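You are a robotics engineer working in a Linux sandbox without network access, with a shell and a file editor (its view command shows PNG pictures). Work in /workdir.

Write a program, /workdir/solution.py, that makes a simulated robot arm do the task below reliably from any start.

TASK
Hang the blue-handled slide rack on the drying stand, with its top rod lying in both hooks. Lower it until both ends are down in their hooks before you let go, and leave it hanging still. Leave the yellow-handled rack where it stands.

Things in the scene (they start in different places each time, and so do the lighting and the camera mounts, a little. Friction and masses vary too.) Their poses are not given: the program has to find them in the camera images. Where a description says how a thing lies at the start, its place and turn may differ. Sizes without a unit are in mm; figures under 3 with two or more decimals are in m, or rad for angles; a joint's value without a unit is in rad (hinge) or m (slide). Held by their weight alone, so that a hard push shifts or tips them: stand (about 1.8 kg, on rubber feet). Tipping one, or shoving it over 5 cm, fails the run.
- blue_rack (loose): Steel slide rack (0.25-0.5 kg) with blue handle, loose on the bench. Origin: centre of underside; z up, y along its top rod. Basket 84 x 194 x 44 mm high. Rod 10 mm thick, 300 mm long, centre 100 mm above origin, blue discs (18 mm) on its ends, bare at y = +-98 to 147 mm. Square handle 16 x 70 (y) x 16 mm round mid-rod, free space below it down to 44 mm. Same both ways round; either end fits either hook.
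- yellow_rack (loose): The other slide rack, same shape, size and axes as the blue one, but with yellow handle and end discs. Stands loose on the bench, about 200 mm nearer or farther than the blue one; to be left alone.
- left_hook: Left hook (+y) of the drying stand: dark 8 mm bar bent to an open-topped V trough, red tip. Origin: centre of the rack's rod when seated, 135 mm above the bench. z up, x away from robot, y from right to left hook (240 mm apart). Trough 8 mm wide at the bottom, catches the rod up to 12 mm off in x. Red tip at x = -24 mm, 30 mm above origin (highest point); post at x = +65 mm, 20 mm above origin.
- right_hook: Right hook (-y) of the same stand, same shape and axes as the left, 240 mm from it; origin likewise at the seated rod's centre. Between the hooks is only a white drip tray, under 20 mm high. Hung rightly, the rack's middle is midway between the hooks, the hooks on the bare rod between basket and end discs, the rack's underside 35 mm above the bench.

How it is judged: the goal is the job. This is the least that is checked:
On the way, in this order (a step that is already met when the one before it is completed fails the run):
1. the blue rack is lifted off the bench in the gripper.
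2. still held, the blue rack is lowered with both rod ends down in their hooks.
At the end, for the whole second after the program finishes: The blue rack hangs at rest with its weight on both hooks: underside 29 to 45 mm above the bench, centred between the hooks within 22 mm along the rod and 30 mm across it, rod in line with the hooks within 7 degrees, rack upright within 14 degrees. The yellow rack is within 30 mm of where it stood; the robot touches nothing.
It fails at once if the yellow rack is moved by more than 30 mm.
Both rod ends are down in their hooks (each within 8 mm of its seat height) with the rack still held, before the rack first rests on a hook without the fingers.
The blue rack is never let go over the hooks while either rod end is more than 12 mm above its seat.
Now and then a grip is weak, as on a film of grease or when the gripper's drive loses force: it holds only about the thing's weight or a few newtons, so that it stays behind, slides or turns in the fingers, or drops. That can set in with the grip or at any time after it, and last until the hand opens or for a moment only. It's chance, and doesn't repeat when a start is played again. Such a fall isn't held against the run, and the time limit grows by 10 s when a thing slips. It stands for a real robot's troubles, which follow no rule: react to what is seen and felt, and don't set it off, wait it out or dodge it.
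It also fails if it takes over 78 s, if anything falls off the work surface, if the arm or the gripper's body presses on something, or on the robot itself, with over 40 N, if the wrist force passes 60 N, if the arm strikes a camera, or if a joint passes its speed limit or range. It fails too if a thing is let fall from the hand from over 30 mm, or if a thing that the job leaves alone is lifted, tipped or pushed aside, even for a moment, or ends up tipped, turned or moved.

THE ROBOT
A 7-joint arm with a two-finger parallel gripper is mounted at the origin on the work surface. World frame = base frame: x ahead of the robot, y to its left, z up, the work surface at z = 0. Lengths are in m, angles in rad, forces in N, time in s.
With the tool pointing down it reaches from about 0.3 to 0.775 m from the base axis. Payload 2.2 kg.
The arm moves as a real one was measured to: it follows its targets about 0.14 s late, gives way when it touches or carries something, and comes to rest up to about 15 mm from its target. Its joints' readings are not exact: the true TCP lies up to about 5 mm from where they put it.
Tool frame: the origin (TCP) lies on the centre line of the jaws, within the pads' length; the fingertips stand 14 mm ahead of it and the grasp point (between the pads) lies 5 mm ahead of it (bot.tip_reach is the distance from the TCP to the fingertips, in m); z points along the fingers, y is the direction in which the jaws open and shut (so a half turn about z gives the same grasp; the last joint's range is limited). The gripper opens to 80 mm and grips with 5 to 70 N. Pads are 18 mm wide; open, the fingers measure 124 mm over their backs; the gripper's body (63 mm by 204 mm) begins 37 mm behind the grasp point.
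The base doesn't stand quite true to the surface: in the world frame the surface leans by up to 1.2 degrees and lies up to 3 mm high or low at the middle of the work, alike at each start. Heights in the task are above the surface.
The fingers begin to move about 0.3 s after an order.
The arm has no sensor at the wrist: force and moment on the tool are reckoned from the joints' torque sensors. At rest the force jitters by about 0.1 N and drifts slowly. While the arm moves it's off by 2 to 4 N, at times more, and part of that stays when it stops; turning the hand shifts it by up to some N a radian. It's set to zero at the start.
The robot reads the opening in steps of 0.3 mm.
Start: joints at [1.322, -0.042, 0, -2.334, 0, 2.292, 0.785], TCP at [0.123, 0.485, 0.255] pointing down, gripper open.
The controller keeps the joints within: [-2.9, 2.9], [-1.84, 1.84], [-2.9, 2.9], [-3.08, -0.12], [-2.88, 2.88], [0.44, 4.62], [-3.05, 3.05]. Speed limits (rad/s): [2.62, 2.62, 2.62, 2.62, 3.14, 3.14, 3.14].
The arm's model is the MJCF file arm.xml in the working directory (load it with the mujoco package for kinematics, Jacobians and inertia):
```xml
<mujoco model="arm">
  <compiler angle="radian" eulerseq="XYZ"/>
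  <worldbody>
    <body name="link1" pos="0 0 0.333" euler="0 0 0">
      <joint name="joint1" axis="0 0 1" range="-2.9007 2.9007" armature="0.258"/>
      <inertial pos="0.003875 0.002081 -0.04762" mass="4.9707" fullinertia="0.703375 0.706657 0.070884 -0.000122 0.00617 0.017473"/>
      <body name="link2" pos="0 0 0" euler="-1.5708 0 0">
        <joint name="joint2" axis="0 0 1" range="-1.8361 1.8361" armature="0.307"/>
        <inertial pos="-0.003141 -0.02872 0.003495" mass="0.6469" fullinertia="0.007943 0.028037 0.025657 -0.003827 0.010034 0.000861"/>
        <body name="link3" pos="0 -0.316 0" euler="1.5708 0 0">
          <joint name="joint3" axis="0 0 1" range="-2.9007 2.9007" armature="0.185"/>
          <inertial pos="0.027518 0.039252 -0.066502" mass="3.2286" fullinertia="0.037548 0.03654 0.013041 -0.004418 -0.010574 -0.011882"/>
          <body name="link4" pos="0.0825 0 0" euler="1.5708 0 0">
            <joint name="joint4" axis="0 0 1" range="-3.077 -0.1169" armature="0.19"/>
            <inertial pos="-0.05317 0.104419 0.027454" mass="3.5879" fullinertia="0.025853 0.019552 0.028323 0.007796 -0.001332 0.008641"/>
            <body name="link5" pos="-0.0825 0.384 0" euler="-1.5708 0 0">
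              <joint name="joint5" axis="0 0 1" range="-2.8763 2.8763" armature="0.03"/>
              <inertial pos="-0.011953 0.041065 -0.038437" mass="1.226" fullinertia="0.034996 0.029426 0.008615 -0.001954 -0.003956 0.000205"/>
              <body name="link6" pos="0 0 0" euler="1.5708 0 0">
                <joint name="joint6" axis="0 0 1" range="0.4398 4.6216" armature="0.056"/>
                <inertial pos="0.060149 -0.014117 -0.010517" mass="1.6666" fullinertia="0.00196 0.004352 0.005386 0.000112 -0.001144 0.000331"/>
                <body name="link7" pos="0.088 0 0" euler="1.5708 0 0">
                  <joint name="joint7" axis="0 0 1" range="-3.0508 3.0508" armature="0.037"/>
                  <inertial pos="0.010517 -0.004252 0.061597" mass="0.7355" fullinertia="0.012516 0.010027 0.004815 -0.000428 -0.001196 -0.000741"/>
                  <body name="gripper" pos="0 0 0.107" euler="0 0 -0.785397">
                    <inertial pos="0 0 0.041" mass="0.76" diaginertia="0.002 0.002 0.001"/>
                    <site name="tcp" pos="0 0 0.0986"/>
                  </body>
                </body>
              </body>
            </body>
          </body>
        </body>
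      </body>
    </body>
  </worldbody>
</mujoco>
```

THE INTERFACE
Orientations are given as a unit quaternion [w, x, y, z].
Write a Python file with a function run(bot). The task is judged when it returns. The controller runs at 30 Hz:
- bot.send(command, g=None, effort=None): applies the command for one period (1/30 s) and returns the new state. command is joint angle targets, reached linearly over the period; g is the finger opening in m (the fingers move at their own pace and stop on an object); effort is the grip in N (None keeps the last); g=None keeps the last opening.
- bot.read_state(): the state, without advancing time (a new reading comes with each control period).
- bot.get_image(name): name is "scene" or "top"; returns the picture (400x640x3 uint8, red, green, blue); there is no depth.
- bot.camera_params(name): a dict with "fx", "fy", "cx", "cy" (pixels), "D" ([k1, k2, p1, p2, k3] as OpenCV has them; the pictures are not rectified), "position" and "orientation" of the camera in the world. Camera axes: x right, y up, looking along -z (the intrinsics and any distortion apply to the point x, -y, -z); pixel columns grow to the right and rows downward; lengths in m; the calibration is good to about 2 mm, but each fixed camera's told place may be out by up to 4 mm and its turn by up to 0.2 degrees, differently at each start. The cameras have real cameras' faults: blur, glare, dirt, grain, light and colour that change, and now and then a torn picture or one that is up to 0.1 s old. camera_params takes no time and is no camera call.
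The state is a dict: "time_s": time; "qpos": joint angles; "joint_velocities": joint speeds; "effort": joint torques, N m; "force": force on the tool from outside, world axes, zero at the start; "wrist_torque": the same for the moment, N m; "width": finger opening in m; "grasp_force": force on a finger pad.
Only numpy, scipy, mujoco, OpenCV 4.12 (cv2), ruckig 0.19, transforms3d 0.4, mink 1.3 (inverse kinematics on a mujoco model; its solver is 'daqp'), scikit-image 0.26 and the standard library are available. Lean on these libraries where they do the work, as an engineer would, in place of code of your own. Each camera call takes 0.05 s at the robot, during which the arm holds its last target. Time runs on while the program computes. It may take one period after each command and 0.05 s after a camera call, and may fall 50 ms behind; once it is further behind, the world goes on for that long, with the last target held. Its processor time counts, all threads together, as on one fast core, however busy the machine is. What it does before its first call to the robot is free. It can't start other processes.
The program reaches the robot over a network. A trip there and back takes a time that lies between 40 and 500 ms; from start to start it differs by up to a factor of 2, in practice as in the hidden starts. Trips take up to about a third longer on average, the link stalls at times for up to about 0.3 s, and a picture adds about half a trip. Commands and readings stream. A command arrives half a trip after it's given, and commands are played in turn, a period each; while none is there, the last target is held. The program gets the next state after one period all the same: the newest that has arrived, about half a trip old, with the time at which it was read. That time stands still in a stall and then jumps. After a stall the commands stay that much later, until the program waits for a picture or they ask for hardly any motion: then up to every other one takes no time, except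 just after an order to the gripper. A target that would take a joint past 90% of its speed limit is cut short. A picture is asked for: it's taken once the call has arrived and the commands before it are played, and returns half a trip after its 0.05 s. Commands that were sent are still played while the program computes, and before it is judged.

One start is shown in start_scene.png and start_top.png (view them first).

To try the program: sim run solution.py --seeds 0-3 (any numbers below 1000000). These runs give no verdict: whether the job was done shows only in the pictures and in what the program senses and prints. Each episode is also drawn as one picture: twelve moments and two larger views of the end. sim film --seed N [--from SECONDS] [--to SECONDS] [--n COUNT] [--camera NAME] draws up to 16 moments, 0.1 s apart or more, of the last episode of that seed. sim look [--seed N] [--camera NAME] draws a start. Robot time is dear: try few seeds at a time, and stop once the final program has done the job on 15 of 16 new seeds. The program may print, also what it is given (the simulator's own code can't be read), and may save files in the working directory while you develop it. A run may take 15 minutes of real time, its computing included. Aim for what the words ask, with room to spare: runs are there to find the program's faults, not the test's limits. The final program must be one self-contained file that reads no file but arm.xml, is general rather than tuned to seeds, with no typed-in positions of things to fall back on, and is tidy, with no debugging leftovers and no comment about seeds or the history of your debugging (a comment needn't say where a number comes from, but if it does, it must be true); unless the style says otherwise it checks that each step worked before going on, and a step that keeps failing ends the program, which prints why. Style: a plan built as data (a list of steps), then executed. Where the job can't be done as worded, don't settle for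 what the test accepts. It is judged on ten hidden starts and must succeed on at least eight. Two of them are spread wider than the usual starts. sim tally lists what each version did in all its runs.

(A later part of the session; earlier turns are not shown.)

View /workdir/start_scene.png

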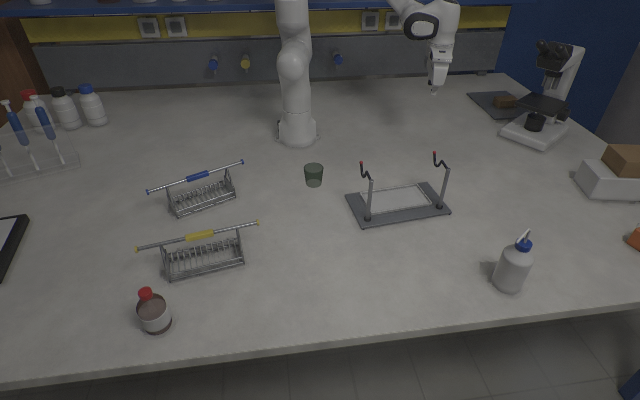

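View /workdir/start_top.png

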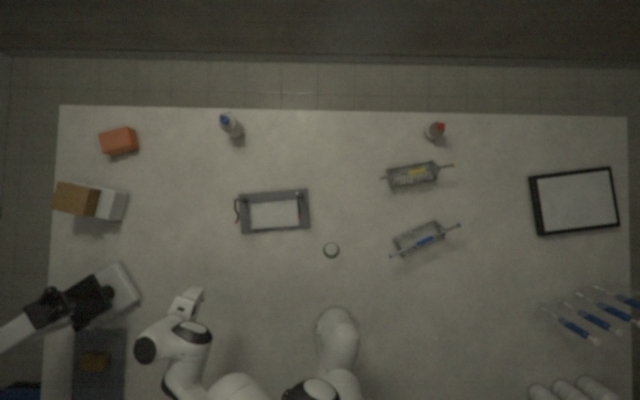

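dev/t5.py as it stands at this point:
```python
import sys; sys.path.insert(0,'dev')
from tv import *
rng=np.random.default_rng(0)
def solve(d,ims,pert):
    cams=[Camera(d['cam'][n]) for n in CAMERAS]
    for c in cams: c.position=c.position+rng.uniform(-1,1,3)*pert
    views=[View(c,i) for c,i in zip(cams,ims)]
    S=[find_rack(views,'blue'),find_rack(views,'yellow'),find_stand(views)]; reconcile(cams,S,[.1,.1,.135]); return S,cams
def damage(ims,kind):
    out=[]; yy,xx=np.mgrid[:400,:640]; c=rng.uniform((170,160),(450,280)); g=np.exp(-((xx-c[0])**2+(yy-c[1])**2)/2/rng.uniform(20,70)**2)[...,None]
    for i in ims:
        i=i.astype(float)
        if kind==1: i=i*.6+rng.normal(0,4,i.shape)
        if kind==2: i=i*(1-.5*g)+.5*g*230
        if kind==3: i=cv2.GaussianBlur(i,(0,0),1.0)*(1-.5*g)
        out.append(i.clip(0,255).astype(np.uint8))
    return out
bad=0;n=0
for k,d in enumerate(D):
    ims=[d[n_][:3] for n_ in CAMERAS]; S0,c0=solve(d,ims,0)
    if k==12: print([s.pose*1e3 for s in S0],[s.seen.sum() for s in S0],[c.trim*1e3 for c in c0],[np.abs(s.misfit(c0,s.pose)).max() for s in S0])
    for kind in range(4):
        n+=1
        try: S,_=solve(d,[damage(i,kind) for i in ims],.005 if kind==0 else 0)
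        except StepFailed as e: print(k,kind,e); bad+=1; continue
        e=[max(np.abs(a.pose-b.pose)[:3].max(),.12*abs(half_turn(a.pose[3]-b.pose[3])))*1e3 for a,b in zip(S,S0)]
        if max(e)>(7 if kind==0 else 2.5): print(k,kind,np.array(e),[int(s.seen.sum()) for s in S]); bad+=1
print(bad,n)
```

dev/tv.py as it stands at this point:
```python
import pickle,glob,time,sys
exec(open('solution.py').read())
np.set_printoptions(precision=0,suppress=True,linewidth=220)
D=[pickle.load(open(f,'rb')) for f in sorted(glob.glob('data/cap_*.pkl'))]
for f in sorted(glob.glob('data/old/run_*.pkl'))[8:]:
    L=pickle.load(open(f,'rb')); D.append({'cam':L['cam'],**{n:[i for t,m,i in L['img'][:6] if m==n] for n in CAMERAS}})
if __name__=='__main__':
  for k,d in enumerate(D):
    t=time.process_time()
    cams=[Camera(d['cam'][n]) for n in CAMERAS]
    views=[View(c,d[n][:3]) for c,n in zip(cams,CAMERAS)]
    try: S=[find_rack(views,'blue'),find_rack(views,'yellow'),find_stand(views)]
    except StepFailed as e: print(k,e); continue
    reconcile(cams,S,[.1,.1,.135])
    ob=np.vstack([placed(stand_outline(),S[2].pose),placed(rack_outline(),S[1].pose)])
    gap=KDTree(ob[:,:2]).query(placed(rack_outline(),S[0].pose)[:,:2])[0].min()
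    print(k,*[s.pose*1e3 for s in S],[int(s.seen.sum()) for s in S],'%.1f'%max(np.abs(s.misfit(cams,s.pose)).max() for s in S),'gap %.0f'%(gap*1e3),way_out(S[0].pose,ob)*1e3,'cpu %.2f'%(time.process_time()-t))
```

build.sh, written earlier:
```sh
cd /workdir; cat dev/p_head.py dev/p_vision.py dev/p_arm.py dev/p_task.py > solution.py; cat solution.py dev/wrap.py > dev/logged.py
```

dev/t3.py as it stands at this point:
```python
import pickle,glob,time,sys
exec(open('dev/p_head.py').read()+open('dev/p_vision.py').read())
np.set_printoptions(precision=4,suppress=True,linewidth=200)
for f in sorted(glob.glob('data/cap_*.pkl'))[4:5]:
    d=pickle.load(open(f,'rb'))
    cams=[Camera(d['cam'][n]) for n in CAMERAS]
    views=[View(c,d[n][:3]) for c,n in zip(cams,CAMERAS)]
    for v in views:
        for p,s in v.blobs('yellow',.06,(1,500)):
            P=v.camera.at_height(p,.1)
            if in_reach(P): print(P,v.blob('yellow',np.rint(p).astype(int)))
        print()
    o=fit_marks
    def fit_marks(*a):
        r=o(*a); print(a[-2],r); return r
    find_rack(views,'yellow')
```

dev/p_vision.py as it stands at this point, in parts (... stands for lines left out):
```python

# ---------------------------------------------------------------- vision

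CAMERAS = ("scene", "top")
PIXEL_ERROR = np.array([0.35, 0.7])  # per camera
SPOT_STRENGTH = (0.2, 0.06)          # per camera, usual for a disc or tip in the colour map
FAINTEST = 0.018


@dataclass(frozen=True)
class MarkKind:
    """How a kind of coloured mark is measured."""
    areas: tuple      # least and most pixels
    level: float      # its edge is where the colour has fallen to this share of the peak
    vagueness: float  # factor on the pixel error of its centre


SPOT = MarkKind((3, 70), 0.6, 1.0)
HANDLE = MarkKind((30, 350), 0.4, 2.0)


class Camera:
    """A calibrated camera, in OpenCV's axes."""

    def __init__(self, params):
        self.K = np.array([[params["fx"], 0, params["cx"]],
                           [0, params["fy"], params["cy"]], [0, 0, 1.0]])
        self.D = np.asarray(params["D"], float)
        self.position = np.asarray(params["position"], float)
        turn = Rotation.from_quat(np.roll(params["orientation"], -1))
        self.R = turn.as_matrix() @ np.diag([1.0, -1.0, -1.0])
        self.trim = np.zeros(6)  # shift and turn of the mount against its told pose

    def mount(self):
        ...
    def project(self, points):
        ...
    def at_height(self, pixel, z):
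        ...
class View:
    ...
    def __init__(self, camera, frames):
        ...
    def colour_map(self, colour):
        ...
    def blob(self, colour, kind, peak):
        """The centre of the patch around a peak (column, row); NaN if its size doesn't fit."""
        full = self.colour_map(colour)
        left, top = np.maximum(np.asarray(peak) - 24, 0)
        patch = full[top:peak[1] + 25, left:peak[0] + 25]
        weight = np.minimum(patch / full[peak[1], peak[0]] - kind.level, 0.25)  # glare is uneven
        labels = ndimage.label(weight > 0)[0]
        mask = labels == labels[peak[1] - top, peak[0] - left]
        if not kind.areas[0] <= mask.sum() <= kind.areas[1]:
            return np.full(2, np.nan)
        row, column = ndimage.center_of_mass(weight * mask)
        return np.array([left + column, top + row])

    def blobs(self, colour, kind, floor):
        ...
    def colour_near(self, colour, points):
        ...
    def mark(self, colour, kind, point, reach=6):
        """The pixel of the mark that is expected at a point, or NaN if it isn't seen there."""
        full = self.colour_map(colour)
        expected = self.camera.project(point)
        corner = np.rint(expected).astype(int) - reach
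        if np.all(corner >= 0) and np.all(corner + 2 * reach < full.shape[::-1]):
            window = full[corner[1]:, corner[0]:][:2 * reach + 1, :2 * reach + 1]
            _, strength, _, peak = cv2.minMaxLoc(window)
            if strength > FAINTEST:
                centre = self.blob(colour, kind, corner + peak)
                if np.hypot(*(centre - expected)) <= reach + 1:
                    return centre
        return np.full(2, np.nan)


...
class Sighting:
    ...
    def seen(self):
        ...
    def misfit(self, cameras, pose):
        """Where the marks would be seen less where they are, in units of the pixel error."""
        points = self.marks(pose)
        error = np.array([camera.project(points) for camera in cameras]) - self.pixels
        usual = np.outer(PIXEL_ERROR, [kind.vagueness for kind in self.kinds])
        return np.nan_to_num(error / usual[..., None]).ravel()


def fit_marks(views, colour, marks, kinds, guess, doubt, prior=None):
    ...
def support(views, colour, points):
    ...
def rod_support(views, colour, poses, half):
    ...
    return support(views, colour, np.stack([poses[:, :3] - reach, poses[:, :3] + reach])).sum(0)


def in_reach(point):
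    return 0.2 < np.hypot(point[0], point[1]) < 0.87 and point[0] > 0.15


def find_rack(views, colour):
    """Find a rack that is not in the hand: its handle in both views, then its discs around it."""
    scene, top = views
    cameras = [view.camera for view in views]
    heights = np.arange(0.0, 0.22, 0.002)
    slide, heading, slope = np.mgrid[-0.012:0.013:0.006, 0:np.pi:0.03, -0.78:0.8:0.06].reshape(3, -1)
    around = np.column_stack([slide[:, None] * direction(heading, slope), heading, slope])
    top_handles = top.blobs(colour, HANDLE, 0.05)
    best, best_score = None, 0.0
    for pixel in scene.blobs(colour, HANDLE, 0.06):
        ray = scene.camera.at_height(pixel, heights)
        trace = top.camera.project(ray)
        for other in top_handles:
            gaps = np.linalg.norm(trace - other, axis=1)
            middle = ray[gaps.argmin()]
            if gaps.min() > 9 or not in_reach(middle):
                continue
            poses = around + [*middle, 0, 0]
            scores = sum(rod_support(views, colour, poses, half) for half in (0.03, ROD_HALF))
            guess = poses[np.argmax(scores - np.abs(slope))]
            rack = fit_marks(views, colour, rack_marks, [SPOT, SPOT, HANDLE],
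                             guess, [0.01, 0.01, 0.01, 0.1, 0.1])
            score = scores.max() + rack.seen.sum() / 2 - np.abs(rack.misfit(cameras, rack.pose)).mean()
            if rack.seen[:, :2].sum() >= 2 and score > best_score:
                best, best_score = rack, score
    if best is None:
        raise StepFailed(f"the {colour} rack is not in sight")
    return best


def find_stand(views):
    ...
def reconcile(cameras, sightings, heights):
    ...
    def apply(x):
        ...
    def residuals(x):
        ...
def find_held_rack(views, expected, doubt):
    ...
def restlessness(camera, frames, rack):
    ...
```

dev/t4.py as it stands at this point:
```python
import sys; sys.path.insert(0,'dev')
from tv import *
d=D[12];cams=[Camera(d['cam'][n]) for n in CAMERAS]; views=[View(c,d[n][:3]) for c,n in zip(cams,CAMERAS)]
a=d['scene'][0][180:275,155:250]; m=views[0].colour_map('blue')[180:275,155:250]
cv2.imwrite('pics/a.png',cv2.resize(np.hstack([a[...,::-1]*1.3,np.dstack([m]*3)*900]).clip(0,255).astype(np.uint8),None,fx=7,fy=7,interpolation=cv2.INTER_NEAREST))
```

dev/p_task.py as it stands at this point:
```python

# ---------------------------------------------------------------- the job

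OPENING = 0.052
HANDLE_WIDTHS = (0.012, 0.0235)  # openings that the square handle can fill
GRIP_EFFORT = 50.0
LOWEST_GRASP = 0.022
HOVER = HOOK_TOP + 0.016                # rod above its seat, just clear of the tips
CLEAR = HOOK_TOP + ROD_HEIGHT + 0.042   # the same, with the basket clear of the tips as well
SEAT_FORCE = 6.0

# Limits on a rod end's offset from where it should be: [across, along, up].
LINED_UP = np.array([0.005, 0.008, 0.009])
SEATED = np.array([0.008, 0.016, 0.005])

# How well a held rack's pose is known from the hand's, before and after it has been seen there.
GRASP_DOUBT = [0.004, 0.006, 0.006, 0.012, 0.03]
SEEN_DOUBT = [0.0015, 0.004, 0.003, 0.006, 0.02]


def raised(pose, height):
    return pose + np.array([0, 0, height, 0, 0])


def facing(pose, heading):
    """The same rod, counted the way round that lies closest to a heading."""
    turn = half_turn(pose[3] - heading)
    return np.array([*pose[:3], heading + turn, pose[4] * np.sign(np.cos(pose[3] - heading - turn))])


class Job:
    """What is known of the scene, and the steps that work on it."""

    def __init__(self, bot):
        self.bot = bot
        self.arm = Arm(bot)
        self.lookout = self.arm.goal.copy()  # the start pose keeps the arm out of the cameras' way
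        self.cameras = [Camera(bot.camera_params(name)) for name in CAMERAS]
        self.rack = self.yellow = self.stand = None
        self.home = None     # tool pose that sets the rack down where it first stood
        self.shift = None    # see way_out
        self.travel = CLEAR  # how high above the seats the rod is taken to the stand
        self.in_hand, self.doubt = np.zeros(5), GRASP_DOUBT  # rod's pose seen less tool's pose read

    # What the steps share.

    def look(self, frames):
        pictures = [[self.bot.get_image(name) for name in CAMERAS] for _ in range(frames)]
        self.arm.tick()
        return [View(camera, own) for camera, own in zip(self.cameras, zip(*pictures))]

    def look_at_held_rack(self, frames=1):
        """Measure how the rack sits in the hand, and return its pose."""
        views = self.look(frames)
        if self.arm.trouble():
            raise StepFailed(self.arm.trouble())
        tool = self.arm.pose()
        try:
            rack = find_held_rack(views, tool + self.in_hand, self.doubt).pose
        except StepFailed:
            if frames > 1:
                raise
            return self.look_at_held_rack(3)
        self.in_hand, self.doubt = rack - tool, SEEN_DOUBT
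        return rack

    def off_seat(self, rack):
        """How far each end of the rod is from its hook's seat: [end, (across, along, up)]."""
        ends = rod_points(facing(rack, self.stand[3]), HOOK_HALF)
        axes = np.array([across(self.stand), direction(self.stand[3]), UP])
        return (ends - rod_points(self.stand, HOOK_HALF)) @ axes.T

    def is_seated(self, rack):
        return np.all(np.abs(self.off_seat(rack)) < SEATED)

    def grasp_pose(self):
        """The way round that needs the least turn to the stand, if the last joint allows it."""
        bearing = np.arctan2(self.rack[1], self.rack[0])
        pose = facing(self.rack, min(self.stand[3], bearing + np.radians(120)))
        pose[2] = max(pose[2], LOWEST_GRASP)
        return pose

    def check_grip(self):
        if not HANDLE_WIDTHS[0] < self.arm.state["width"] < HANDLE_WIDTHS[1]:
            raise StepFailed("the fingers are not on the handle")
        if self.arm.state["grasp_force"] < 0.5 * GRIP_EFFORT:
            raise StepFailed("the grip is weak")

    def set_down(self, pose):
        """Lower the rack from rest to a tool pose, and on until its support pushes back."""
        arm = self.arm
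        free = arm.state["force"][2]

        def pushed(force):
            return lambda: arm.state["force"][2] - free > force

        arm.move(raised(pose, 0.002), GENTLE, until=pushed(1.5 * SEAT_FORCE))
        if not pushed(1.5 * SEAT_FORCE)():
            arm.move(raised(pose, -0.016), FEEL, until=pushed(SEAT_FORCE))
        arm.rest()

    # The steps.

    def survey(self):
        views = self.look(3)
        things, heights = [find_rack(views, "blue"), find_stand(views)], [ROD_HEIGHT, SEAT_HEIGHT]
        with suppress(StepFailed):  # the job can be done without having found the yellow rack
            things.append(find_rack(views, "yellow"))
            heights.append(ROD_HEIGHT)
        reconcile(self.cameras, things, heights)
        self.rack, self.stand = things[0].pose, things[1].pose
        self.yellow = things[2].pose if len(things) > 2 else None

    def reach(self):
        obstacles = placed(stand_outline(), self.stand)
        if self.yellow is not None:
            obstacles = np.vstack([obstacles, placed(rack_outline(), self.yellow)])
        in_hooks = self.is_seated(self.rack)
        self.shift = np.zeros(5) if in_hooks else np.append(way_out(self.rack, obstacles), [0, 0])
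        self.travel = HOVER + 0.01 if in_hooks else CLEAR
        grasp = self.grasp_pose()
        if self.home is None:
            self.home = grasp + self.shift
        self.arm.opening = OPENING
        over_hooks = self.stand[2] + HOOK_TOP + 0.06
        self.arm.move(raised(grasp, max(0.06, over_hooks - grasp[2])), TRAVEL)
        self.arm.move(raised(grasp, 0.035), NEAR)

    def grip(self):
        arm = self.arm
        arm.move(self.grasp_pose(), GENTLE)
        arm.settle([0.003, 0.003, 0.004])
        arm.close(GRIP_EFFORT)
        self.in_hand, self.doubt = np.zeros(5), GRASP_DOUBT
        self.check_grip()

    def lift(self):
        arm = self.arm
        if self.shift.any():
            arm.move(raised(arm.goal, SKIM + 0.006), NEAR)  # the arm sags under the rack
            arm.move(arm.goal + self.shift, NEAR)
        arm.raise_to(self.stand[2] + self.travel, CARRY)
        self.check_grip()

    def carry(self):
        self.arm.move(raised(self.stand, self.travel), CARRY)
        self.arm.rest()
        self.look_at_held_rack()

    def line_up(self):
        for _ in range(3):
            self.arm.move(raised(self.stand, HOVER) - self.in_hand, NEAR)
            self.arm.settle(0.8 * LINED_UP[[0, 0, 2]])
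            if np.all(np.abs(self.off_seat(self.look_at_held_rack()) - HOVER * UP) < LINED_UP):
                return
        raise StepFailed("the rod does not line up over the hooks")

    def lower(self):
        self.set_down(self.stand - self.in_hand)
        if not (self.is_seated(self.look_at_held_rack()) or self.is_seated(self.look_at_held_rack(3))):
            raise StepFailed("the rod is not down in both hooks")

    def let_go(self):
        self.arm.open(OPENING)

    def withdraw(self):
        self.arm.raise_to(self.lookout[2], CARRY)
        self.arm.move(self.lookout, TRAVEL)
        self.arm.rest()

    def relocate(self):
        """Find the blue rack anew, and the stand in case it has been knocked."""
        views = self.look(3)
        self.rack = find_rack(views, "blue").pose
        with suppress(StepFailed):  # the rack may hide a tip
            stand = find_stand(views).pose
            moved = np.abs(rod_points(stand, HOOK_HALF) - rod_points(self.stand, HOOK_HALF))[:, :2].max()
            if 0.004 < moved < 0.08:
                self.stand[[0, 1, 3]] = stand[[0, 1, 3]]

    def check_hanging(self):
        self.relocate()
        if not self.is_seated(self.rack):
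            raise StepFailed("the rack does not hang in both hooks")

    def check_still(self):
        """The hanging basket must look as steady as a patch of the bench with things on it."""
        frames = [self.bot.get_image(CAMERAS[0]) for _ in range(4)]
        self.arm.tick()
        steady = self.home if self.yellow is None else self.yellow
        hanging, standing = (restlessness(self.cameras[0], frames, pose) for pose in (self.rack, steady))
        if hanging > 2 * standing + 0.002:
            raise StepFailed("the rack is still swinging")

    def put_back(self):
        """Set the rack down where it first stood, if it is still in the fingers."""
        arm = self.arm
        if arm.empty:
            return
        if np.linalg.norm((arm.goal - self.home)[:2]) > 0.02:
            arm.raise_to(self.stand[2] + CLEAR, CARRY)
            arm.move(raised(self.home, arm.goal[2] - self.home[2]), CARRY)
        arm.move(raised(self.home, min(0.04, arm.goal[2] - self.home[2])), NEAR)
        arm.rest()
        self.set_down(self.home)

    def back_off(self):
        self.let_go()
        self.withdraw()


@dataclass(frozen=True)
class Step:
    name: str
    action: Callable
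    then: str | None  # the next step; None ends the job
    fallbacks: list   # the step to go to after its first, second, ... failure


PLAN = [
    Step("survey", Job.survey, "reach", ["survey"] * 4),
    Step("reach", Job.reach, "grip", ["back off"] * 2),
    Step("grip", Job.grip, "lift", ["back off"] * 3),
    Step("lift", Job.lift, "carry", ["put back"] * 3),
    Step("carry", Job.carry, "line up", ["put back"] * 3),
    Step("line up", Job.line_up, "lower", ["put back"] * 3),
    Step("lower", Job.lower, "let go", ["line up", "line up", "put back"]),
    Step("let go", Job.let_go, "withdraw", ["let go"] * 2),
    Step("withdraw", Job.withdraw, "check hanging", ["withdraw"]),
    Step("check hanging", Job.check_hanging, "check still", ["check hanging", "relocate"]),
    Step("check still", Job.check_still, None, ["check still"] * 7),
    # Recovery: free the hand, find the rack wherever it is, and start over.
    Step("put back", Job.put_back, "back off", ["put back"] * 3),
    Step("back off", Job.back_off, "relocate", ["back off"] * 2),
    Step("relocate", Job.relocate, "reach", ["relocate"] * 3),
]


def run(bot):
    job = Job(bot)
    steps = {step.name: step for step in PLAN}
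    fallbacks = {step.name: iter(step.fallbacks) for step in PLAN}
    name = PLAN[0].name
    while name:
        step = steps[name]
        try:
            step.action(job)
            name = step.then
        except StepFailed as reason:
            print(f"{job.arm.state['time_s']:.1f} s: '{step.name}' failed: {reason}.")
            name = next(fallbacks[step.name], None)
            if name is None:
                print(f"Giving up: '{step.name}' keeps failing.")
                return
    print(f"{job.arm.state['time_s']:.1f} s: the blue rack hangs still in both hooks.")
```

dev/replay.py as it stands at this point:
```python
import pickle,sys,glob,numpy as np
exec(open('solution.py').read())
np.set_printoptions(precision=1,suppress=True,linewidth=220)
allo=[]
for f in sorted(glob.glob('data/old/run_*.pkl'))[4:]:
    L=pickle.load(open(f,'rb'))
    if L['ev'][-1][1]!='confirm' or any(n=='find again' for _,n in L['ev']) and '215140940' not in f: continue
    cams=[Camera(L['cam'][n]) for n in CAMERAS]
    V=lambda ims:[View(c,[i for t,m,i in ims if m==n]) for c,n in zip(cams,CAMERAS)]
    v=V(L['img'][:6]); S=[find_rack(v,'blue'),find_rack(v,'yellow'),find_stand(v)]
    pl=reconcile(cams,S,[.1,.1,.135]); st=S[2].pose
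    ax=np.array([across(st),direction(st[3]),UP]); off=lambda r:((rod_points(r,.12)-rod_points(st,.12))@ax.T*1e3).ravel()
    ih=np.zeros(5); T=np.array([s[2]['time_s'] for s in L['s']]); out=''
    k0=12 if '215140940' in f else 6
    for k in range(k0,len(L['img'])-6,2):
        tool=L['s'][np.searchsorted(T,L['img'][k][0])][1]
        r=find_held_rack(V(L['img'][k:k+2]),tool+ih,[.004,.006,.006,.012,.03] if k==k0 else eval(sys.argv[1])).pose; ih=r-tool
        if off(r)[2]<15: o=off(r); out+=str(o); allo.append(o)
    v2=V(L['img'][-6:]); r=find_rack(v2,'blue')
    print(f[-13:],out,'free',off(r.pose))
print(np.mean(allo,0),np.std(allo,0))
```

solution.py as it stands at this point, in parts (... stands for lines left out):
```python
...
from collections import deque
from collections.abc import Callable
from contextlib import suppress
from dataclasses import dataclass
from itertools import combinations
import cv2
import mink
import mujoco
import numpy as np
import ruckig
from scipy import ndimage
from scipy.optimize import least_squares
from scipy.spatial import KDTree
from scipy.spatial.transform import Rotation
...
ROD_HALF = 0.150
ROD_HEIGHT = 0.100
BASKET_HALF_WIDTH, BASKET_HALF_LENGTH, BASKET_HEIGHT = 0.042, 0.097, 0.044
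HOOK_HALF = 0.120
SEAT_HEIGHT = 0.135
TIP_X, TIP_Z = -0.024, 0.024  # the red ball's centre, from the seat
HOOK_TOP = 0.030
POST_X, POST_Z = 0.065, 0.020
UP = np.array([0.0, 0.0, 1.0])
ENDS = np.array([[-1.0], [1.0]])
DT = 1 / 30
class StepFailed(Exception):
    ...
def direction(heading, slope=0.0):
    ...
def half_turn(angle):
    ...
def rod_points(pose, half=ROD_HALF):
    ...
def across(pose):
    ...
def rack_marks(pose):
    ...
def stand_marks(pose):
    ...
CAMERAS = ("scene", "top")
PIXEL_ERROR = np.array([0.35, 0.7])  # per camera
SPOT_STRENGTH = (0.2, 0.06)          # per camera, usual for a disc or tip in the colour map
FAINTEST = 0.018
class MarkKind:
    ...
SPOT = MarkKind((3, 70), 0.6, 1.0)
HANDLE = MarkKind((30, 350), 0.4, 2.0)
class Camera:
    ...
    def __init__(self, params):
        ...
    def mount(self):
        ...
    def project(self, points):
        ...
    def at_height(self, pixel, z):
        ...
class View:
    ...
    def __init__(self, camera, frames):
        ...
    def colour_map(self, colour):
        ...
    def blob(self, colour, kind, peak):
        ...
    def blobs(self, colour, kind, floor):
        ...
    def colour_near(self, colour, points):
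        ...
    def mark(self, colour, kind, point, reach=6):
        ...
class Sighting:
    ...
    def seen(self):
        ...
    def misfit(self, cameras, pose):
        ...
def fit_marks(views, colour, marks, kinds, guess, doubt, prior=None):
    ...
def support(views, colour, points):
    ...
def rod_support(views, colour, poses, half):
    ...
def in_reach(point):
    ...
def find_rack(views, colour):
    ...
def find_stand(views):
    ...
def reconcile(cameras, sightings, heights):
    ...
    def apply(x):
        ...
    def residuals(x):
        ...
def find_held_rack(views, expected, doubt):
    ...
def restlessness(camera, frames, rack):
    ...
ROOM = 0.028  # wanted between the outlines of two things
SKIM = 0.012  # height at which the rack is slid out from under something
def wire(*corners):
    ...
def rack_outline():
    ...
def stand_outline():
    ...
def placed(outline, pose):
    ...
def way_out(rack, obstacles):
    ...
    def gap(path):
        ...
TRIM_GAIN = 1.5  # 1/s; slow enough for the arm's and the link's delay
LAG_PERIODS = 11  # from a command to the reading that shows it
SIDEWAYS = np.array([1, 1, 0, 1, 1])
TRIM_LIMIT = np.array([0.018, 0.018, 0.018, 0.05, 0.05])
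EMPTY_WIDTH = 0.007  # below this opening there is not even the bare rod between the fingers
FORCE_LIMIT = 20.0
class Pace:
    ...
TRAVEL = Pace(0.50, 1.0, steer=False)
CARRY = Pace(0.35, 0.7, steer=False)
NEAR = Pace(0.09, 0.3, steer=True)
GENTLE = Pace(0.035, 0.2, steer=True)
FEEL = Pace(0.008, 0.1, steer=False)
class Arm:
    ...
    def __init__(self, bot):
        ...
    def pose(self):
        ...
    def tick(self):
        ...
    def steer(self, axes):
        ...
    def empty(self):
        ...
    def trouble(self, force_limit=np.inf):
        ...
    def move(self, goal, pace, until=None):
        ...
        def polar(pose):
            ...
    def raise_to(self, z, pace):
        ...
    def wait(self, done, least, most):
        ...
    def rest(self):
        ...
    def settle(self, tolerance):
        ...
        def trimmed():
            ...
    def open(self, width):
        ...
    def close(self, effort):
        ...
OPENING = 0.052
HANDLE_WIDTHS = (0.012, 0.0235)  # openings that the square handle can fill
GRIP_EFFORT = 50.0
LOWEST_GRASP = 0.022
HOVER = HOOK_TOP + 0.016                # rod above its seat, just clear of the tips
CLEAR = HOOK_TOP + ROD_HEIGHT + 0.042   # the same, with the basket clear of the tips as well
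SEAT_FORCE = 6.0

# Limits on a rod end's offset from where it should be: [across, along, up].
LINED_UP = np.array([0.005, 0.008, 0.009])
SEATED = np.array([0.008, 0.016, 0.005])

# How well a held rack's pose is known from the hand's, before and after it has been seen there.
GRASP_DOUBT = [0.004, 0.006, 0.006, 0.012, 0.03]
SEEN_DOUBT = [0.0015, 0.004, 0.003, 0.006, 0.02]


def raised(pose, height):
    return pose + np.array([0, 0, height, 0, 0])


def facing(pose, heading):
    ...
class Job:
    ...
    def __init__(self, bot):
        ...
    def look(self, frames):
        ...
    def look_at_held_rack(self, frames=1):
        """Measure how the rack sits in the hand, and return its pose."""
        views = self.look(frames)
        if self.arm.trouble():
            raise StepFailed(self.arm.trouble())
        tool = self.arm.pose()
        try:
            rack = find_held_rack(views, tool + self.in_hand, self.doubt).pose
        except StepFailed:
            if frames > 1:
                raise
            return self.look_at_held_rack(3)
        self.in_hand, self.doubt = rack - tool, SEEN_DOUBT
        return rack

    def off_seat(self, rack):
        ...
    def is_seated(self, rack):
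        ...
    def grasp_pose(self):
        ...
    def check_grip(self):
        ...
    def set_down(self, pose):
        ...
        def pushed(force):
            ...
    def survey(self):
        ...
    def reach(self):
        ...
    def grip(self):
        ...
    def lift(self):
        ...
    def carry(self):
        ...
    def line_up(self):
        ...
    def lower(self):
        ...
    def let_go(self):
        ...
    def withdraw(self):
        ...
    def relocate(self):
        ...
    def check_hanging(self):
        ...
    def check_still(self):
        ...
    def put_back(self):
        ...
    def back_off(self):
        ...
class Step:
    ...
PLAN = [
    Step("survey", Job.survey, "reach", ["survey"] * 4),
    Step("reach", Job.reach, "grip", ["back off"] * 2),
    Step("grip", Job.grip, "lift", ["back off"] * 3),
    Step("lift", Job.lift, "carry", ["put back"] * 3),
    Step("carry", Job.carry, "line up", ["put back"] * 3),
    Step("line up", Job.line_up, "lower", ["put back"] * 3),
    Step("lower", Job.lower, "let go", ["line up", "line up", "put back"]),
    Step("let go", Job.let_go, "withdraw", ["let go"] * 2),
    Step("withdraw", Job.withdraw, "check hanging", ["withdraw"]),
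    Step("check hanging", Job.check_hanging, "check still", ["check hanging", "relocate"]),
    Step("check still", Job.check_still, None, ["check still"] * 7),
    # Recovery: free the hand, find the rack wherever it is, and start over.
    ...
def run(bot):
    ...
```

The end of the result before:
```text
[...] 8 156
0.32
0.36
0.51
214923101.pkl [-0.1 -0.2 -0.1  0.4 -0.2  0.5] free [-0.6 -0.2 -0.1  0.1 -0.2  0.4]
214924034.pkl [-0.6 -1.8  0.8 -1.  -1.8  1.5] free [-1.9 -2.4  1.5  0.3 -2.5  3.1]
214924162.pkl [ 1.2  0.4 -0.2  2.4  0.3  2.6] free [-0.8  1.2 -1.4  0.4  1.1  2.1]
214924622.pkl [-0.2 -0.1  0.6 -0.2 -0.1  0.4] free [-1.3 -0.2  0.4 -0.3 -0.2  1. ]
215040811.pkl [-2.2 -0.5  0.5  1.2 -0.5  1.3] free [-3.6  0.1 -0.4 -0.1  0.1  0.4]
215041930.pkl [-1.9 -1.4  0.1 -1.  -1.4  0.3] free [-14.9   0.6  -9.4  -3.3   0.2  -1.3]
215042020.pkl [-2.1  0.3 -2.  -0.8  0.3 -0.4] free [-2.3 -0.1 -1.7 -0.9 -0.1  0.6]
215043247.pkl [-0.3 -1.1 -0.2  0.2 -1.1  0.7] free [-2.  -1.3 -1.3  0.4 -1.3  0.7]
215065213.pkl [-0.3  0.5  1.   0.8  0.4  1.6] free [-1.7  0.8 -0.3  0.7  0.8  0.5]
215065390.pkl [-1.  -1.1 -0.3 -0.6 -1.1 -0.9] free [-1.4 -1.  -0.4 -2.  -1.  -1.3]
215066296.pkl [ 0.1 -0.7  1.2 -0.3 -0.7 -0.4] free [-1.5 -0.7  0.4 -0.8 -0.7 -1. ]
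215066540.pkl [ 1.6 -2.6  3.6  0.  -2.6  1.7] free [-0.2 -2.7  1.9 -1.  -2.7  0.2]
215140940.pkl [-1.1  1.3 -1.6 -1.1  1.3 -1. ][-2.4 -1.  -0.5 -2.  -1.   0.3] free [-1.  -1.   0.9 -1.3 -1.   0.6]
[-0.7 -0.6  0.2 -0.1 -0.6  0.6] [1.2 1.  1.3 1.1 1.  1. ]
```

```bash
cd /workdir; python - <<'E'
s=open('dev/p_vision.py').read()
s=s.replace("PIXEL_ERROR = np.array([0.35, 0.7])  # per camera\n","")
s=s.replace("SPOT_STRENGTH = (0.2, 0.06)          # per","SPOT_STRENGTH = (0.2, 0.06)  # per")
s=s.replace('''    areas: tuple      # least and most pixels
    level: float      # its edge''','''    areas: tuple   # least and most pixels
    level: float   # its edge''').replace("    vagueness: float  # factor on the pixel error of its centre","    errors: tuple  # of its centre, in pixels, per camera")
s=s.replace("0.6, 1.0)","0.6, (0.35, 0.7))").replace("0.4, 2.0)","0.4, (0.7, 0.4))")
s=s.replace("np.outer(PIXEL_ERROR, [kind.vagueness for kind in self.kinds])","np.transpose([kind.errors for kind in self.kinds])")
s=s.replace('''            _, strength, _, peak = cv2.minMaxLoc(window)
            if strength > FAINTEST:
''','''            nearness = cv2.getGaussianKernel(2 * reach + 1, 3.0)
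            peaks = np.where(window >= cv2.dilate(window, np.ones((3, 3))), window, 0)
            peak = cv2.minMaxLoc(peaks * (nearness @ nearness.T))[3]
            if window[peak[::-1]] > FAINTEST:
''')
s=s.replace("guess, [0.01, 0.01, 0.01, 0.1, 0.1])","guess, [0.01, 0.01, 0.01, 0.1, 0.025], prior=guess * [1, 1, 1, 1, 0])")
open('dev/p_vision.py','w').write(s)
E
sh dev/build.sh; python dev/t5.py;  python dev/replay.py "SEEN_DOUBT"; cat > dev/t4.py <<'E'
import sys; sys.path.insert(0,'dev')
from tv import *
np.set_printoptions(precision=1)
d=D[17];cams=[Camera(d['cam'][n]) for n in CAMERAS]; views=[View(c,d[n][:3]) for c,n in zip(cams,CAMERAS)]
S=[find_rack(views,'blue'),find_rack(views,'yellow'),find_stand(views)]
for s in S: print(s.pose*1e3,s.pixels.ravel(),s.misfit(cams,s.pose))
reconcile(cams,S,[.1,.1,.135])
for s in S: print(s.pose*1e3,s.misfit(cams,s.pose))
m=np.dstack([views[1].colour_map(c) for c in('blue','yellow','red')])[120:272,210:498]
cv2.imwrite('pics/a.png',cv2.resize((m*2500).clip(0,255).astype(np.uint8),None,fx=4,fy=4))
E
python dev/t4.py
```

View /workdir/pics/a.png

```text
3 2 the hooks' red tips are not in sight
[array([ 575., -304.,  102., 2618.,    1.]), array([ 387., -308.,  101., 1399.,    7.]), array([ 469.,  372.,  141., 1575.,    8.])] [np.int64(6), np.int64(6), np.int64(4)] [array([ 2.,  2., -2.,  1., -2., -2.]), array([-2., -2.,  0., -2.,  2.,  1.])] [np.float64(2.2773928674578365), np.float64(1.3069599485177315), np.float64(0.4616428605601998)]
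17 1 [16.  9.  8.] [6, 6, 4]
17 3 [15. 11. 10.] [5, 6, 4]
18 1 [3. 3. 6.] [6, 6, 4]
29 1 [2. 1. 4.] [5, 6, 4]
5 156
214923101.pkl [-0.1 -0.2 -0.1  0.3 -0.2  0.4] free [-0.5 -0.2  0.   0.  -0.2  0.2]
214924034.pkl [-0.5 -1.8  0.8 -1.  -1.8  1.5] free [-1.5 -1.9  1.9 -0.4 -1.9  2.5]
214924162.pkl [ 1.2  0.4 -0.2  2.3  0.4  2.5] free [ 0.2  0.7 -0.5  0.9  0.7  2.4]
214924622.pkl [-0.1 -0.1  0.8 -0.3 -0.1  0.3] free [-0.7 -0.3  0.8 -0.  -0.3  1. ]
215040811.pkl [-2.3 -0.5  0.4  1.2 -0.5  1.3] free [-2.7  0.   0.3  0.3  0.   0.6]
215041930.pkl [-1.9 -1.4  0.  -1.  -1.4  0.3] free [-9.6 -0.3 -5.5 -1.  -0.5  0.1]
215042020.pkl [-2.2  0.4 -2.1 -0.8  0.4 -0.4] free [-1.7 -0.5 -1.3 -0.5 -0.5  0.8]
215043247.pkl [-0.3 -1.1 -0.2  0.2 -1.1  0.7] free [-2.  -1.1 -1.2  0.  -1.1  0.3]
215065213.pkl [-0.3  0.4  1.   0.8  0.4  1.7] free [-0.8  0.7  0.5  1.2  0.7  0.9]
215065390.pkl [-0.9 -1.1 -0.2 -0.7 -1.  -1. ] free [-0.5 -0.9  0.3 -1.6 -0.9 -1.1]
215066296.pkl [ 0.2 -0.7  1.3 -0.3 -0.7 -0.4] free [-1.6 -0.6  0.4 -1.1 -0.6 -1.2]
215066540.pkl [ 1.8 -2.6  3.7 -0.  -2.6  1.7] free [-1.8 -2.8  0.8 -1.5 -2.8 -0.1]
215140940.pkl [-1.1  1.3 -1.7 -1.2  1.3 -1.1][-2.4 -1.  -0.6 -2.  -1.   0.3] free [-0.6 -0.7  1.3 -1.5 -0.7  0.4]
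[-0.6 -0.6  0.2 -0.2 -0.6  0.5] [1.2 1.  1.3 1.1 1.  1. ]
[ 445.1 -178.   104.8 3092.9    7.5] [248.4 219.6 254.2 161.9 251.8 187.3 379.  187.3 377.2 258.9 378.1 224.9] [-0.9 -0.3 -1.  -0.1 -0.8  0.6 -2.2 -0.1 -1.7  4.6 -3.3 -1.1]
[ 665.7 -270.5  101.7 1879.9   11.4] [152.1 258.7 269.9 223.7 214.1 240.6 433.8 157.6 364.5 181.2 399.7 169.6] [-1.3  0.  -0.6  0.  -0.5 -0.5 -2.4  0.4 -2.1  0.2 -5.  -0. ]
[ 599.1  124.   138.6 1668.9    0.9] [316.5 195.1 399.5 183.9 332.7 189.  270.6 196. ] [-0.8  0.  -0.2  0.2 -1.6 -0.3 -1.9  0.2]
[ 443.4 -180.1  101.7 3091.1    8.5] [ 0.  -0.1  0.2  0.1 -0.3  0.7 -0.2  0.1  0.2  4.6  0.1 -0.9]
[ 665.  -273.2   99.6 1884.9    5.8] [-0.1 -0.1 -0.4  0.2 -0.1 -0.5 -0.2 -0.   0.2  0.3 -1.1 -0.3]
[ 597.6  122.2  136.1 1666.5    3.1] [ 0.  -0.   0.2 -0.   0.4 -0.   0.3  0.1]
```

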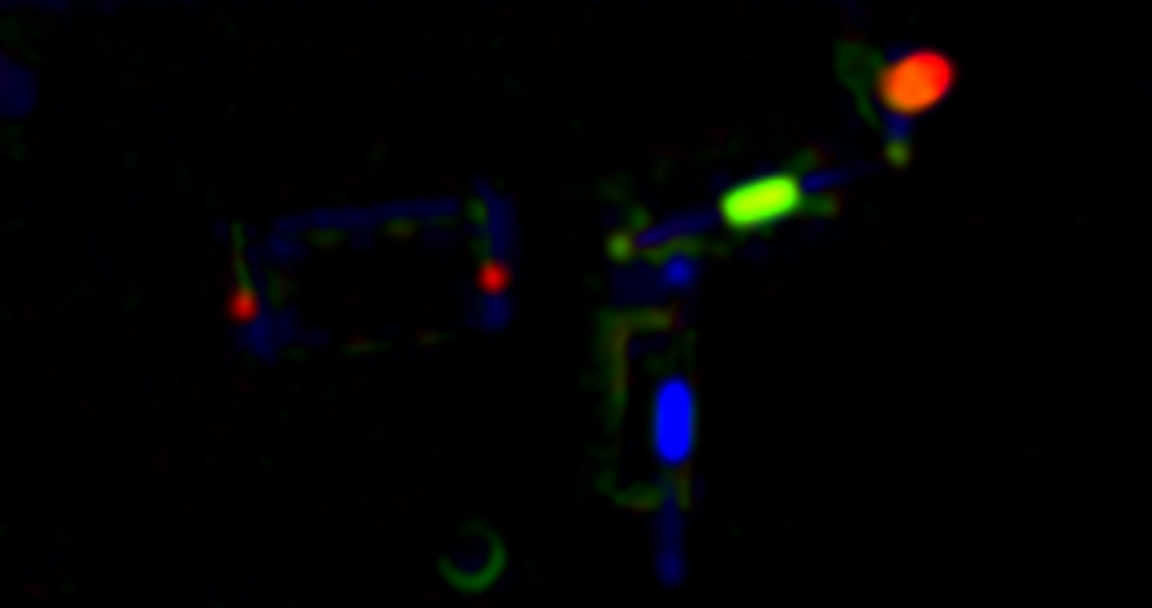

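```bash
cd /workdir; cat > dev/t4.py <<'E'
import sys; sys.path.insert(0,'dev')
from tv import *
np.set_printoptions(precision=1)
d=D[17];cams=[Camera(d['cam'][n]) for n in CAMERAS]; views=[View(c,[cv2.GaussianBlur(i.astype(float),(0,0),1.) for i in d[n][:3]]) for c,n in zip(cams,CAMERAS)]
S=[find_rack(views,'blue'),find_rack(views,'yellow'),find_stand(views)]
for s in S: print(s.pose*1e3,s.pixels.ravel(),s.misfit(cams,s.pose))
reconcile(cams,S,[.1,.1,.135])
for s in S: print(s.pose*1e3,s.misfit(cams,s.pose))
print([c.trim*1e3 for c in cams])
L=pickle.load(open('data/old/run_215041930.pkl','rb'))
cams=[Camera(L['cam'][n]) for n in CAMERAS]
V=lambda ims:[View(c,[i for t,m,i in ims if m==n]) for c,n in zip(cams,CAMERAS)]
v=V(L['img'][:6]); S=[find_rack(v,'blue'),find_rack(v,'yellow'),find_stand(v)]
reconcile(cams,S,[.1,.1,.135]); v=V(L['img'][-6:]); r=find_rack(v,'blue'); print(r.pixels.ravel(),r.misfit(cams,r.pose), cams[1].project(rack_marks(S[2].pose)))
u,w=cams[1].project(S[2].pose[:3]).astype(int)
m=np.dstack([v[1].colour_map(c) for c in('blue','yellow','red')])[w-40:w+40,u-60:u+60]
cv2.imwrite('pics/a.png',cv2.resize(np.hstack([m*2500,v[1].image[w-40:w+40,u-60:u+60,::-1]*170]).clip(0,255).astype(np.uint8),None,fx=6,fy=6))
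E
python dev/t4.py
```

View /workdir/pics/a.png

```text
[ 446.7 -176.9  107.2   73.7  591.9] [251.8 187.4 251.8 187.4 251.8 187.5   nan   nan 379.  187.4 378.1 224.9] [-0.6 -0.6 -1.1  0.3 -0.4 -0.3  0.   0.  -2.5  5.9 -3.7 -2.1]
[ 665.5 -270.5  101.9 1879.    10.1] [152.1 258.5 269.9 223.7 214.1 240.6 433.8 157.6 364.5 181.2 399.7 169.6] [-1.3  0.1 -0.5  0.  -0.5 -0.6 -2.4  0.5 -2.1  0.2 -4.9 -0. ]
[ 599.2  123.9  138.8 1669.9    1.2] [316.5 195.1 399.5 183.8 332.8 188.9 270.6 195.9] [-0.8  0.  -0.2  0.2 -1.8 -0.3 -2.   0.2]
[ 444.8 -178.9  113.    73.3  565.1] [-0.1 -2.4  0.2  5.5  0.1  0.4  0.   0.  -0.3  5.7  0.3 -0.8]
[ 665.1 -270.9  110.7 1920.4  -34. ] [-0.7 -1.3 -0.   0.9  0.5 -0.9  0.3 -2.4  0.2  2.3 -1.  -0.6]
[ 597.8  121.2  145.9 1663.6   13.3] [-0.7  0.7  0.8 -1.   0.6  0.3 -0.4  0.1]
[array([-0.3, -2. ,  3.1, -1.4,  3.8, -0.2]), array([-0.3,  1.9, -0.2,  1.3, -0.1,  1.2])]
[331.5 191.3 434.6 184.5 383.9 187.7 311.3 204.3 236.5 194.5 274.8 197. ] [ 0.6 -0.3  0.3  0.1 -0.3  0.2  2.9 -2.5 -0.3 -1.1  0.3  2.9] [[313.4 199.8]
 [236.2 193.8]
 [274.8 196.8]]
```

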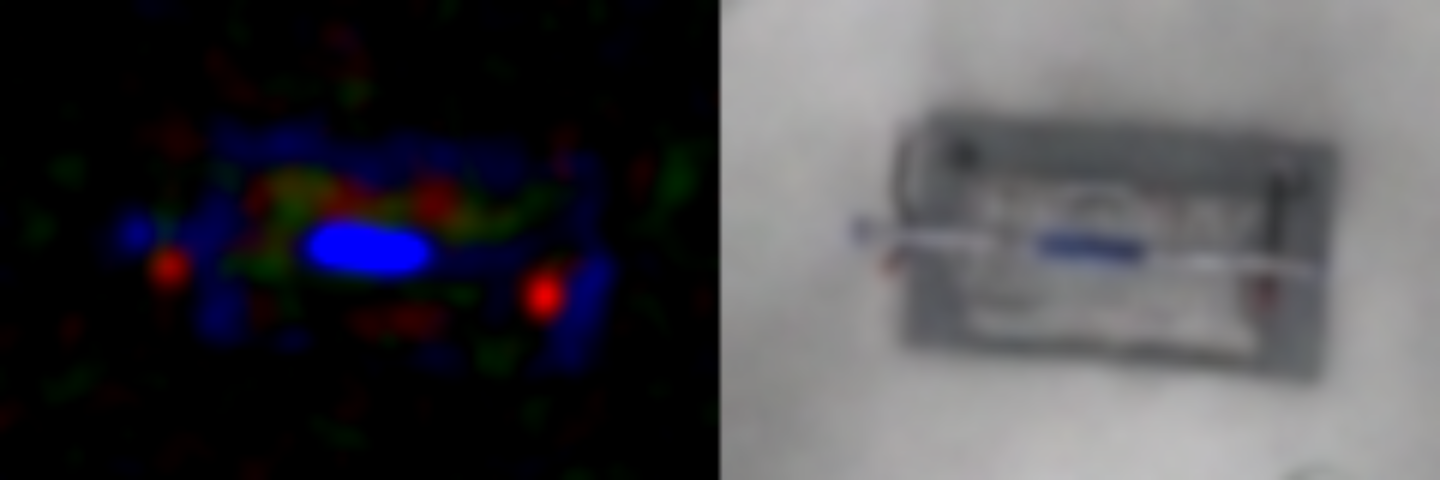

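```bash
cd /workdir; python - <<'E'
s=open('dev/p_vision.py').read()
s=s.replace('''    areas: tuple   # least and most pixels
''','''    areas: tuple   # least and most pixels
    length: float  # most length over width
''').replace("MarkKind((3, 70), 0.6","MarkKind((3, 70), 1.8, 0.6").replace("MarkKind((30, 350), 0.4","MarkKind((30, 350), 7.0, 0.4")
s=s.replace('''        if not kind.areas[0] <= mask.sum() <= kind.areas[1]:
            return np.full(2, np.nan)
        row, column = ndimage.center_of_mass(weight * mask)
        return np.array([left + column, top + row])''','''        m = cv2.moments(weight * mask)
        narrow, wide = np.linalg.eigvalsh([[m["mu20"], m["mu11"]], [m["mu11"], m["mu02"]]])
        if not kind.areas[0] <= mask.sum() <= kind.areas[1] or wide > kind.length ** 2 * narrow:
            return np.full(2, np.nan)
        return np.array([left + m["m10"] / m["m00"], top + m["m01"] / m["m00"]])''').replace("if its size doesn't fit","if its shape doesn't fit")
s=s.replace('''def find_rack(views, colour):
    """Find a rack that is not in the hand: its handle in both views, then its discs around it."""''','''def find_rack(views, colour, most_slope=0.0):
    """Find a rack that is not in the hand: its handle in both views, then its discs around it."""''')
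s=s.replace('''    slide, heading, slope = np.mgrid[-0.012:0.013:0.006, 0:np.pi:0.03, -0.78:0.8:0.06].reshape(3, -1)
''','''    slide, heading, slope = np.mgrid[-0.012:0.013:0.006, 0:np.pi:0.025,
                                     -most_slope:most_slope + 0.01:0.06].reshape(3, -1)
''')
s=s.replace('''            guess = poses[np.argmax(scores - np.abs(slope))]
''','''            ray_along = np.abs(direction(heading, slope) @ (ray[1] - ray[0])) / np.linalg.norm(ray[1] - ray[0])
            scores -= 2 * np.abs(slope) + 10 * (ray_along > 0.97)  # end on, the handle passes for discs
            guess = poses[scores.argmax()]
''')
s=s.replace('''        trace = top.camera.project(ray)
''','''        trace = top.camera.project(ray)
        sight = (ray[1] - ray[0]) / np.linalg.norm(ray[1] - ray[0])
        end_on = np.abs(direction(heading, slope) @ sight) > 0.97  # the handle would pass for discs
''').replace('''            ray_along = np.abs(direction(heading, slope) @ (ray[1] - ray[0])) / np.linalg.norm(ray[1] - ray[0])
''','').replace("10 * (ray_along > 0.97)  # end on, the handle passes for discs","10 * end_on")
open('dev/p_vision.py','w').write(s)
s=open('dev/p_task.py').read().replace('self.rack = find_rack(views, "blue").pose','self.rack = find_rack(views, "blue", most_slope=0.72).pose');open('dev/p_task.py','w').write(s)
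E
sh dev/build.sh; python dev/t5.py;  sed -i "s/find_rack(v2,'blue')/find_rack(v2,'blue',.72)/" dev/replay.py; python dev/replay.py "SEEN_DOUBT"; python dev/tv.py | grep -o "\[[0-9], [0-9], [0-9]\] [0-9.]*" | sort | uniq -c | sort -k2 | head -20
```

```text
3 2 the hooks' red tips are not in sight
9 1 the blue rack is not in sight
9 2 the blue rack is not in sight
10 1 [1. 5. 1.] [6, 4, 3]
[array([ 575., -304.,  102., 2618.,    1.]), array([ 387., -308.,  101., 1399.,    7.]), array([ 469.,  372.,  141., 1575.,    8.])] [np.int64(6), np.int64(6), np.int64(4)] [array([ 2.,  2., -2.,  1., -2., -2.]), array([-2., -2.,  0., -2.,  2.,  1.])] [np.float64(2.27739164874935), np.float64(1.3069618884423206), np.float64(0.4616407280425961)]
17 1 [1. 3. 1.] [4, 4, 4]
18 1 the blue rack is not in sight
18 2 the yellow rack is not in sight
      1 [4, 4, 4] 0.7
      1 [4, 5, 4] 0.4
      1 [4, 6, 4] 0.9
      1 [4, 6, 4] 1.1
      2 [5, 4, 4] 0.8
      2 [5, 4, 4] 0.9
      1 [5, 5, 4] 1.0
      1 [5, 5, 4] 1.3
      1 [5, 6, 4] 0.7
      1 [5, 6, 4] 0.9
      1 [6, 4, 4] 0.5
      2 [6, 4, 4] 0.6
      1 [6, 4, 4] 0.8
      1 [6, 4, 4] 0.9
      1 [6, 4, 4] 1.1
      1 [6, 4, 4] 1.6
      3 [6, 5, 4] 0.8
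      2 [6, 5, 4] 1.0
      2 [6, 5, 4] 1.1
      2 [6, 5, 4] 1.2
Traceback (most recent call last):
  File "/workdir/dev/t5.py", line 20, in <module>
    ims=[d[n_][:3] for n_ in CAMERAS]; S0,c0=solve(d,ims,0)
                                             ~~~~~^^^^^^^^^
  File "/workdir/dev/t5.py", line 8, in solve
    S=[find_rack(views,'blue'),find_rack(views,'yellow'),find_stand(views)]; reconcile(cams,S,[.1,.1,.135]); return S,cams
                               ~~~~~~~~~^^^^^^^^^^^^^^^^
  File "<string>", line 290, in find_rack
tv.StepFailed: the yellow rack is not in sight
Traceback (most recent call last):
  File "/workdir/dev/replay.py", line 17, in <module>
    r=find_held_rack(V(L['img'][k:k+2]),tool+ih,[.004,.006,.006,.012,.03] if k==k0 else eval(sys.argv[1])).pose; ih=r-tool
      ~~~~~~~~~~~~~~^^^^^^^^^^^^^^^^^^^^^^^^^^^^^^^^^^^^^^^^^^^^^^^^^^^^^^^^^^^^^^^^^^^^^^^^^^^^^^^^^^^^^^
  File "<string>", line 357, in find_held_rack
StepFailed: the blue rack's ends are not where the hand should have them
```

```bash
cd /workdir; python - <<'E'
s=open('dev/p_vision.py').read()
s=s.replace('''    areas: tuple   # least and most pixels
    length: float  # most length over width
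''','''    areas: tuple   # least and most pixels
    shapes: tuple  # most length over width, per camera
''').replace("(3, 70), 1.8,","(3, 70), (4.0, 1.8),").replace("(30, 350), 7.0,","(30, 350), (8.0, 8.0),")
s=s.replace('''        if not kind.areas[0] <= mask.sum() <= kind.areas[1] or wide > kind.length ** 2 * narrow:''','''        if (not kind.areas[0] <= mask.sum() <= kind.areas[1]
                or wide > kind.shapes[self.camera.index] ** 2 * narrow):''')
s=s.replace("    def __init__(self, params):\n","    def __init__(self, index, params):\n        self.index = index  # in CAMERAS\n")
open('dev/p_vision.py','w').write(s)
s=open('dev/p_task.py').read().replace('[Camera(bot.camera_params(name)) for name in CAMERAS]','[Camera(i, bot.camera_params(name)) for i, name in enumerate(CAMERAS)]');open('dev/p_task.py','w').write(s)
E
sed -i -E "s/Camera\((d|L)\['cam'\]\[n\]\)/Camera(CAMERAS.index(n),\1['cam'][n])/" dev/*.py; sh dev/build.sh; python dev/t5.py; python dev/replay.py "SEEN_DOUBT"; python dev/tv.py | grep -oE "not in|\[[0-9], [0-9], [0-9]\]" | sort | uniq -c
cat > dev/t4.py <<'E'
import sys; sys.path.insert(0,'dev')
import tv
from tv import *
np.set_printoptions(precision=2)
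R={}
om=np.linalg.eigvalsh; last=[0]
def e(a): last[0]=om(a); return last[0]
np.linalg.eigvalsh=e
mk=View.mark
def mark(s,c,k,p):
    r=mk(s,c,k,p)
    if r[0]==r[0]: R.setdefault((s.camera.index,k is SPOT),[]).append(np.sqrt(last[0][1]/last[0][0]))
    return r
View.mark=mark
for d in D:
    cams=[Camera(i,d['cam'][n]) for i,n in enumerate(CAMERAS)]; views=[View(c,d[n][:3]) for c,n in zip(cams,CAMERAS)]
    find_rack(views,'blue'),find_rack(views,'yellow'),find_stand(views)
for k,v in R.items(): print(k,np.percentile(v,[50,90,99,100]))
E
python dev/t4.py
```

```text
3 2 the hooks' red tips are not in sight
[array([ 575., -304.,  102., 2618.,    1.]), array([ 387., -308.,  101., 1399.,    7.]), array([ 469.,  372.,  141., 1575.,    8.])] [np.int64(6), np.int64(6), np.int64(4)] [array([ 2.,  2., -2.,  1., -2., -2.]), array([-2., -2.,  0., -2.,  2.,  1.])] [np.float64(2.27739164874935), np.float64(1.3069618884423206), np.float64(0.4616407280425961)]
18 1 [3. 4. 6.] [4, 6, 4]
29 1 [0. 0. 4.] [4, 5, 4]
3 156
214923101.pkl [-0.1 -0.2 -0.1  0.3 -0.2  0.4] free [-0.5 -0.2  0.   0.  -0.2  0.2]
214924034.pkl [-0.5 -1.8  0.8 -1.  -1.8  1.5] free [-1.5 -1.9  1.9 -0.4 -1.9  2.5]
214924162.pkl [ 1.2  0.4 -0.2  2.3  0.4  2.5] free [ 0.2  0.7 -0.5  0.9  0.7  2.4]
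214924622.pkl [-0.1 -0.1  0.8 -0.3 -0.1  0.3] free [-0.7 -0.3  0.9 -0.1 -0.3  1. ]
215040811.pkl [-2.3 -0.5  0.4  1.2 -0.5  1.3] free [-2.7  0.   0.2  0.4  0.   0.6]
215041930.pkl [-1.4 -1.6  0.4 -0.8 -1.6  0.5] free [-1.9 -1.2 -0.1 -0.6 -1.3  0.8]
215042020.pkl [-0.1 -0.9 -0.8  0.4 -0.9  0.5] free [-1.7 -0.5 -1.3 -0.5 -0.5  0.8]
215043247.pkl [-0.3 -1.1 -0.2  0.2 -1.1  0.7] free [-2.1 -0.9 -1.3  0.4 -1.   0.7]
215065213.pkl [-0.3  0.4  1.   0.8  0.4  1.7] free [-0.8  0.7  0.5  1.2  0.7  0.9]
215065390.pkl [-0.9 -1.1 -0.2 -0.7 -1.  -1. ] free [-0.5 -0.9  0.3 -1.6 -0.9 -1. ]
215066296.pkl [ 0.6 -0.4  1.6  0.4 -0.4  0.2] free [-2.4 -0.6 -0.1 -0.  -0.6 -0.4]
215066540.pkl [ 2.1 -2.6  4.   0.1 -2.6  1.8] free [-1.7 -2.8  0.8 -1.5 -2.8 -0.1]
215140940.pkl [-1.1  1.3 -1.7 -1.2  1.3 -1.1][-2.4 -1.  -0.6 -2.  -1.   0.3] free [-0.6 -0.7  1.2 -1.4 -0.7  0.4]
[-0.4 -0.6  0.4 -0.  -0.6  0.7] [1.2 1.  1.3 1.1 1.  1. ]
      1 [4, 6, 4]
      4 [5, 6, 4]
      1 [6, 5, 4]
     33 [6, 6, 4]
(0, True) [1.38 1.97 3.1  3.53]
(0, False) [3.76 4.14 6.55 7.52]
(1, True) [1.08 1.19 1.44 1.53]
(1, False) [2.74 2.92 3.09 3.09]
```

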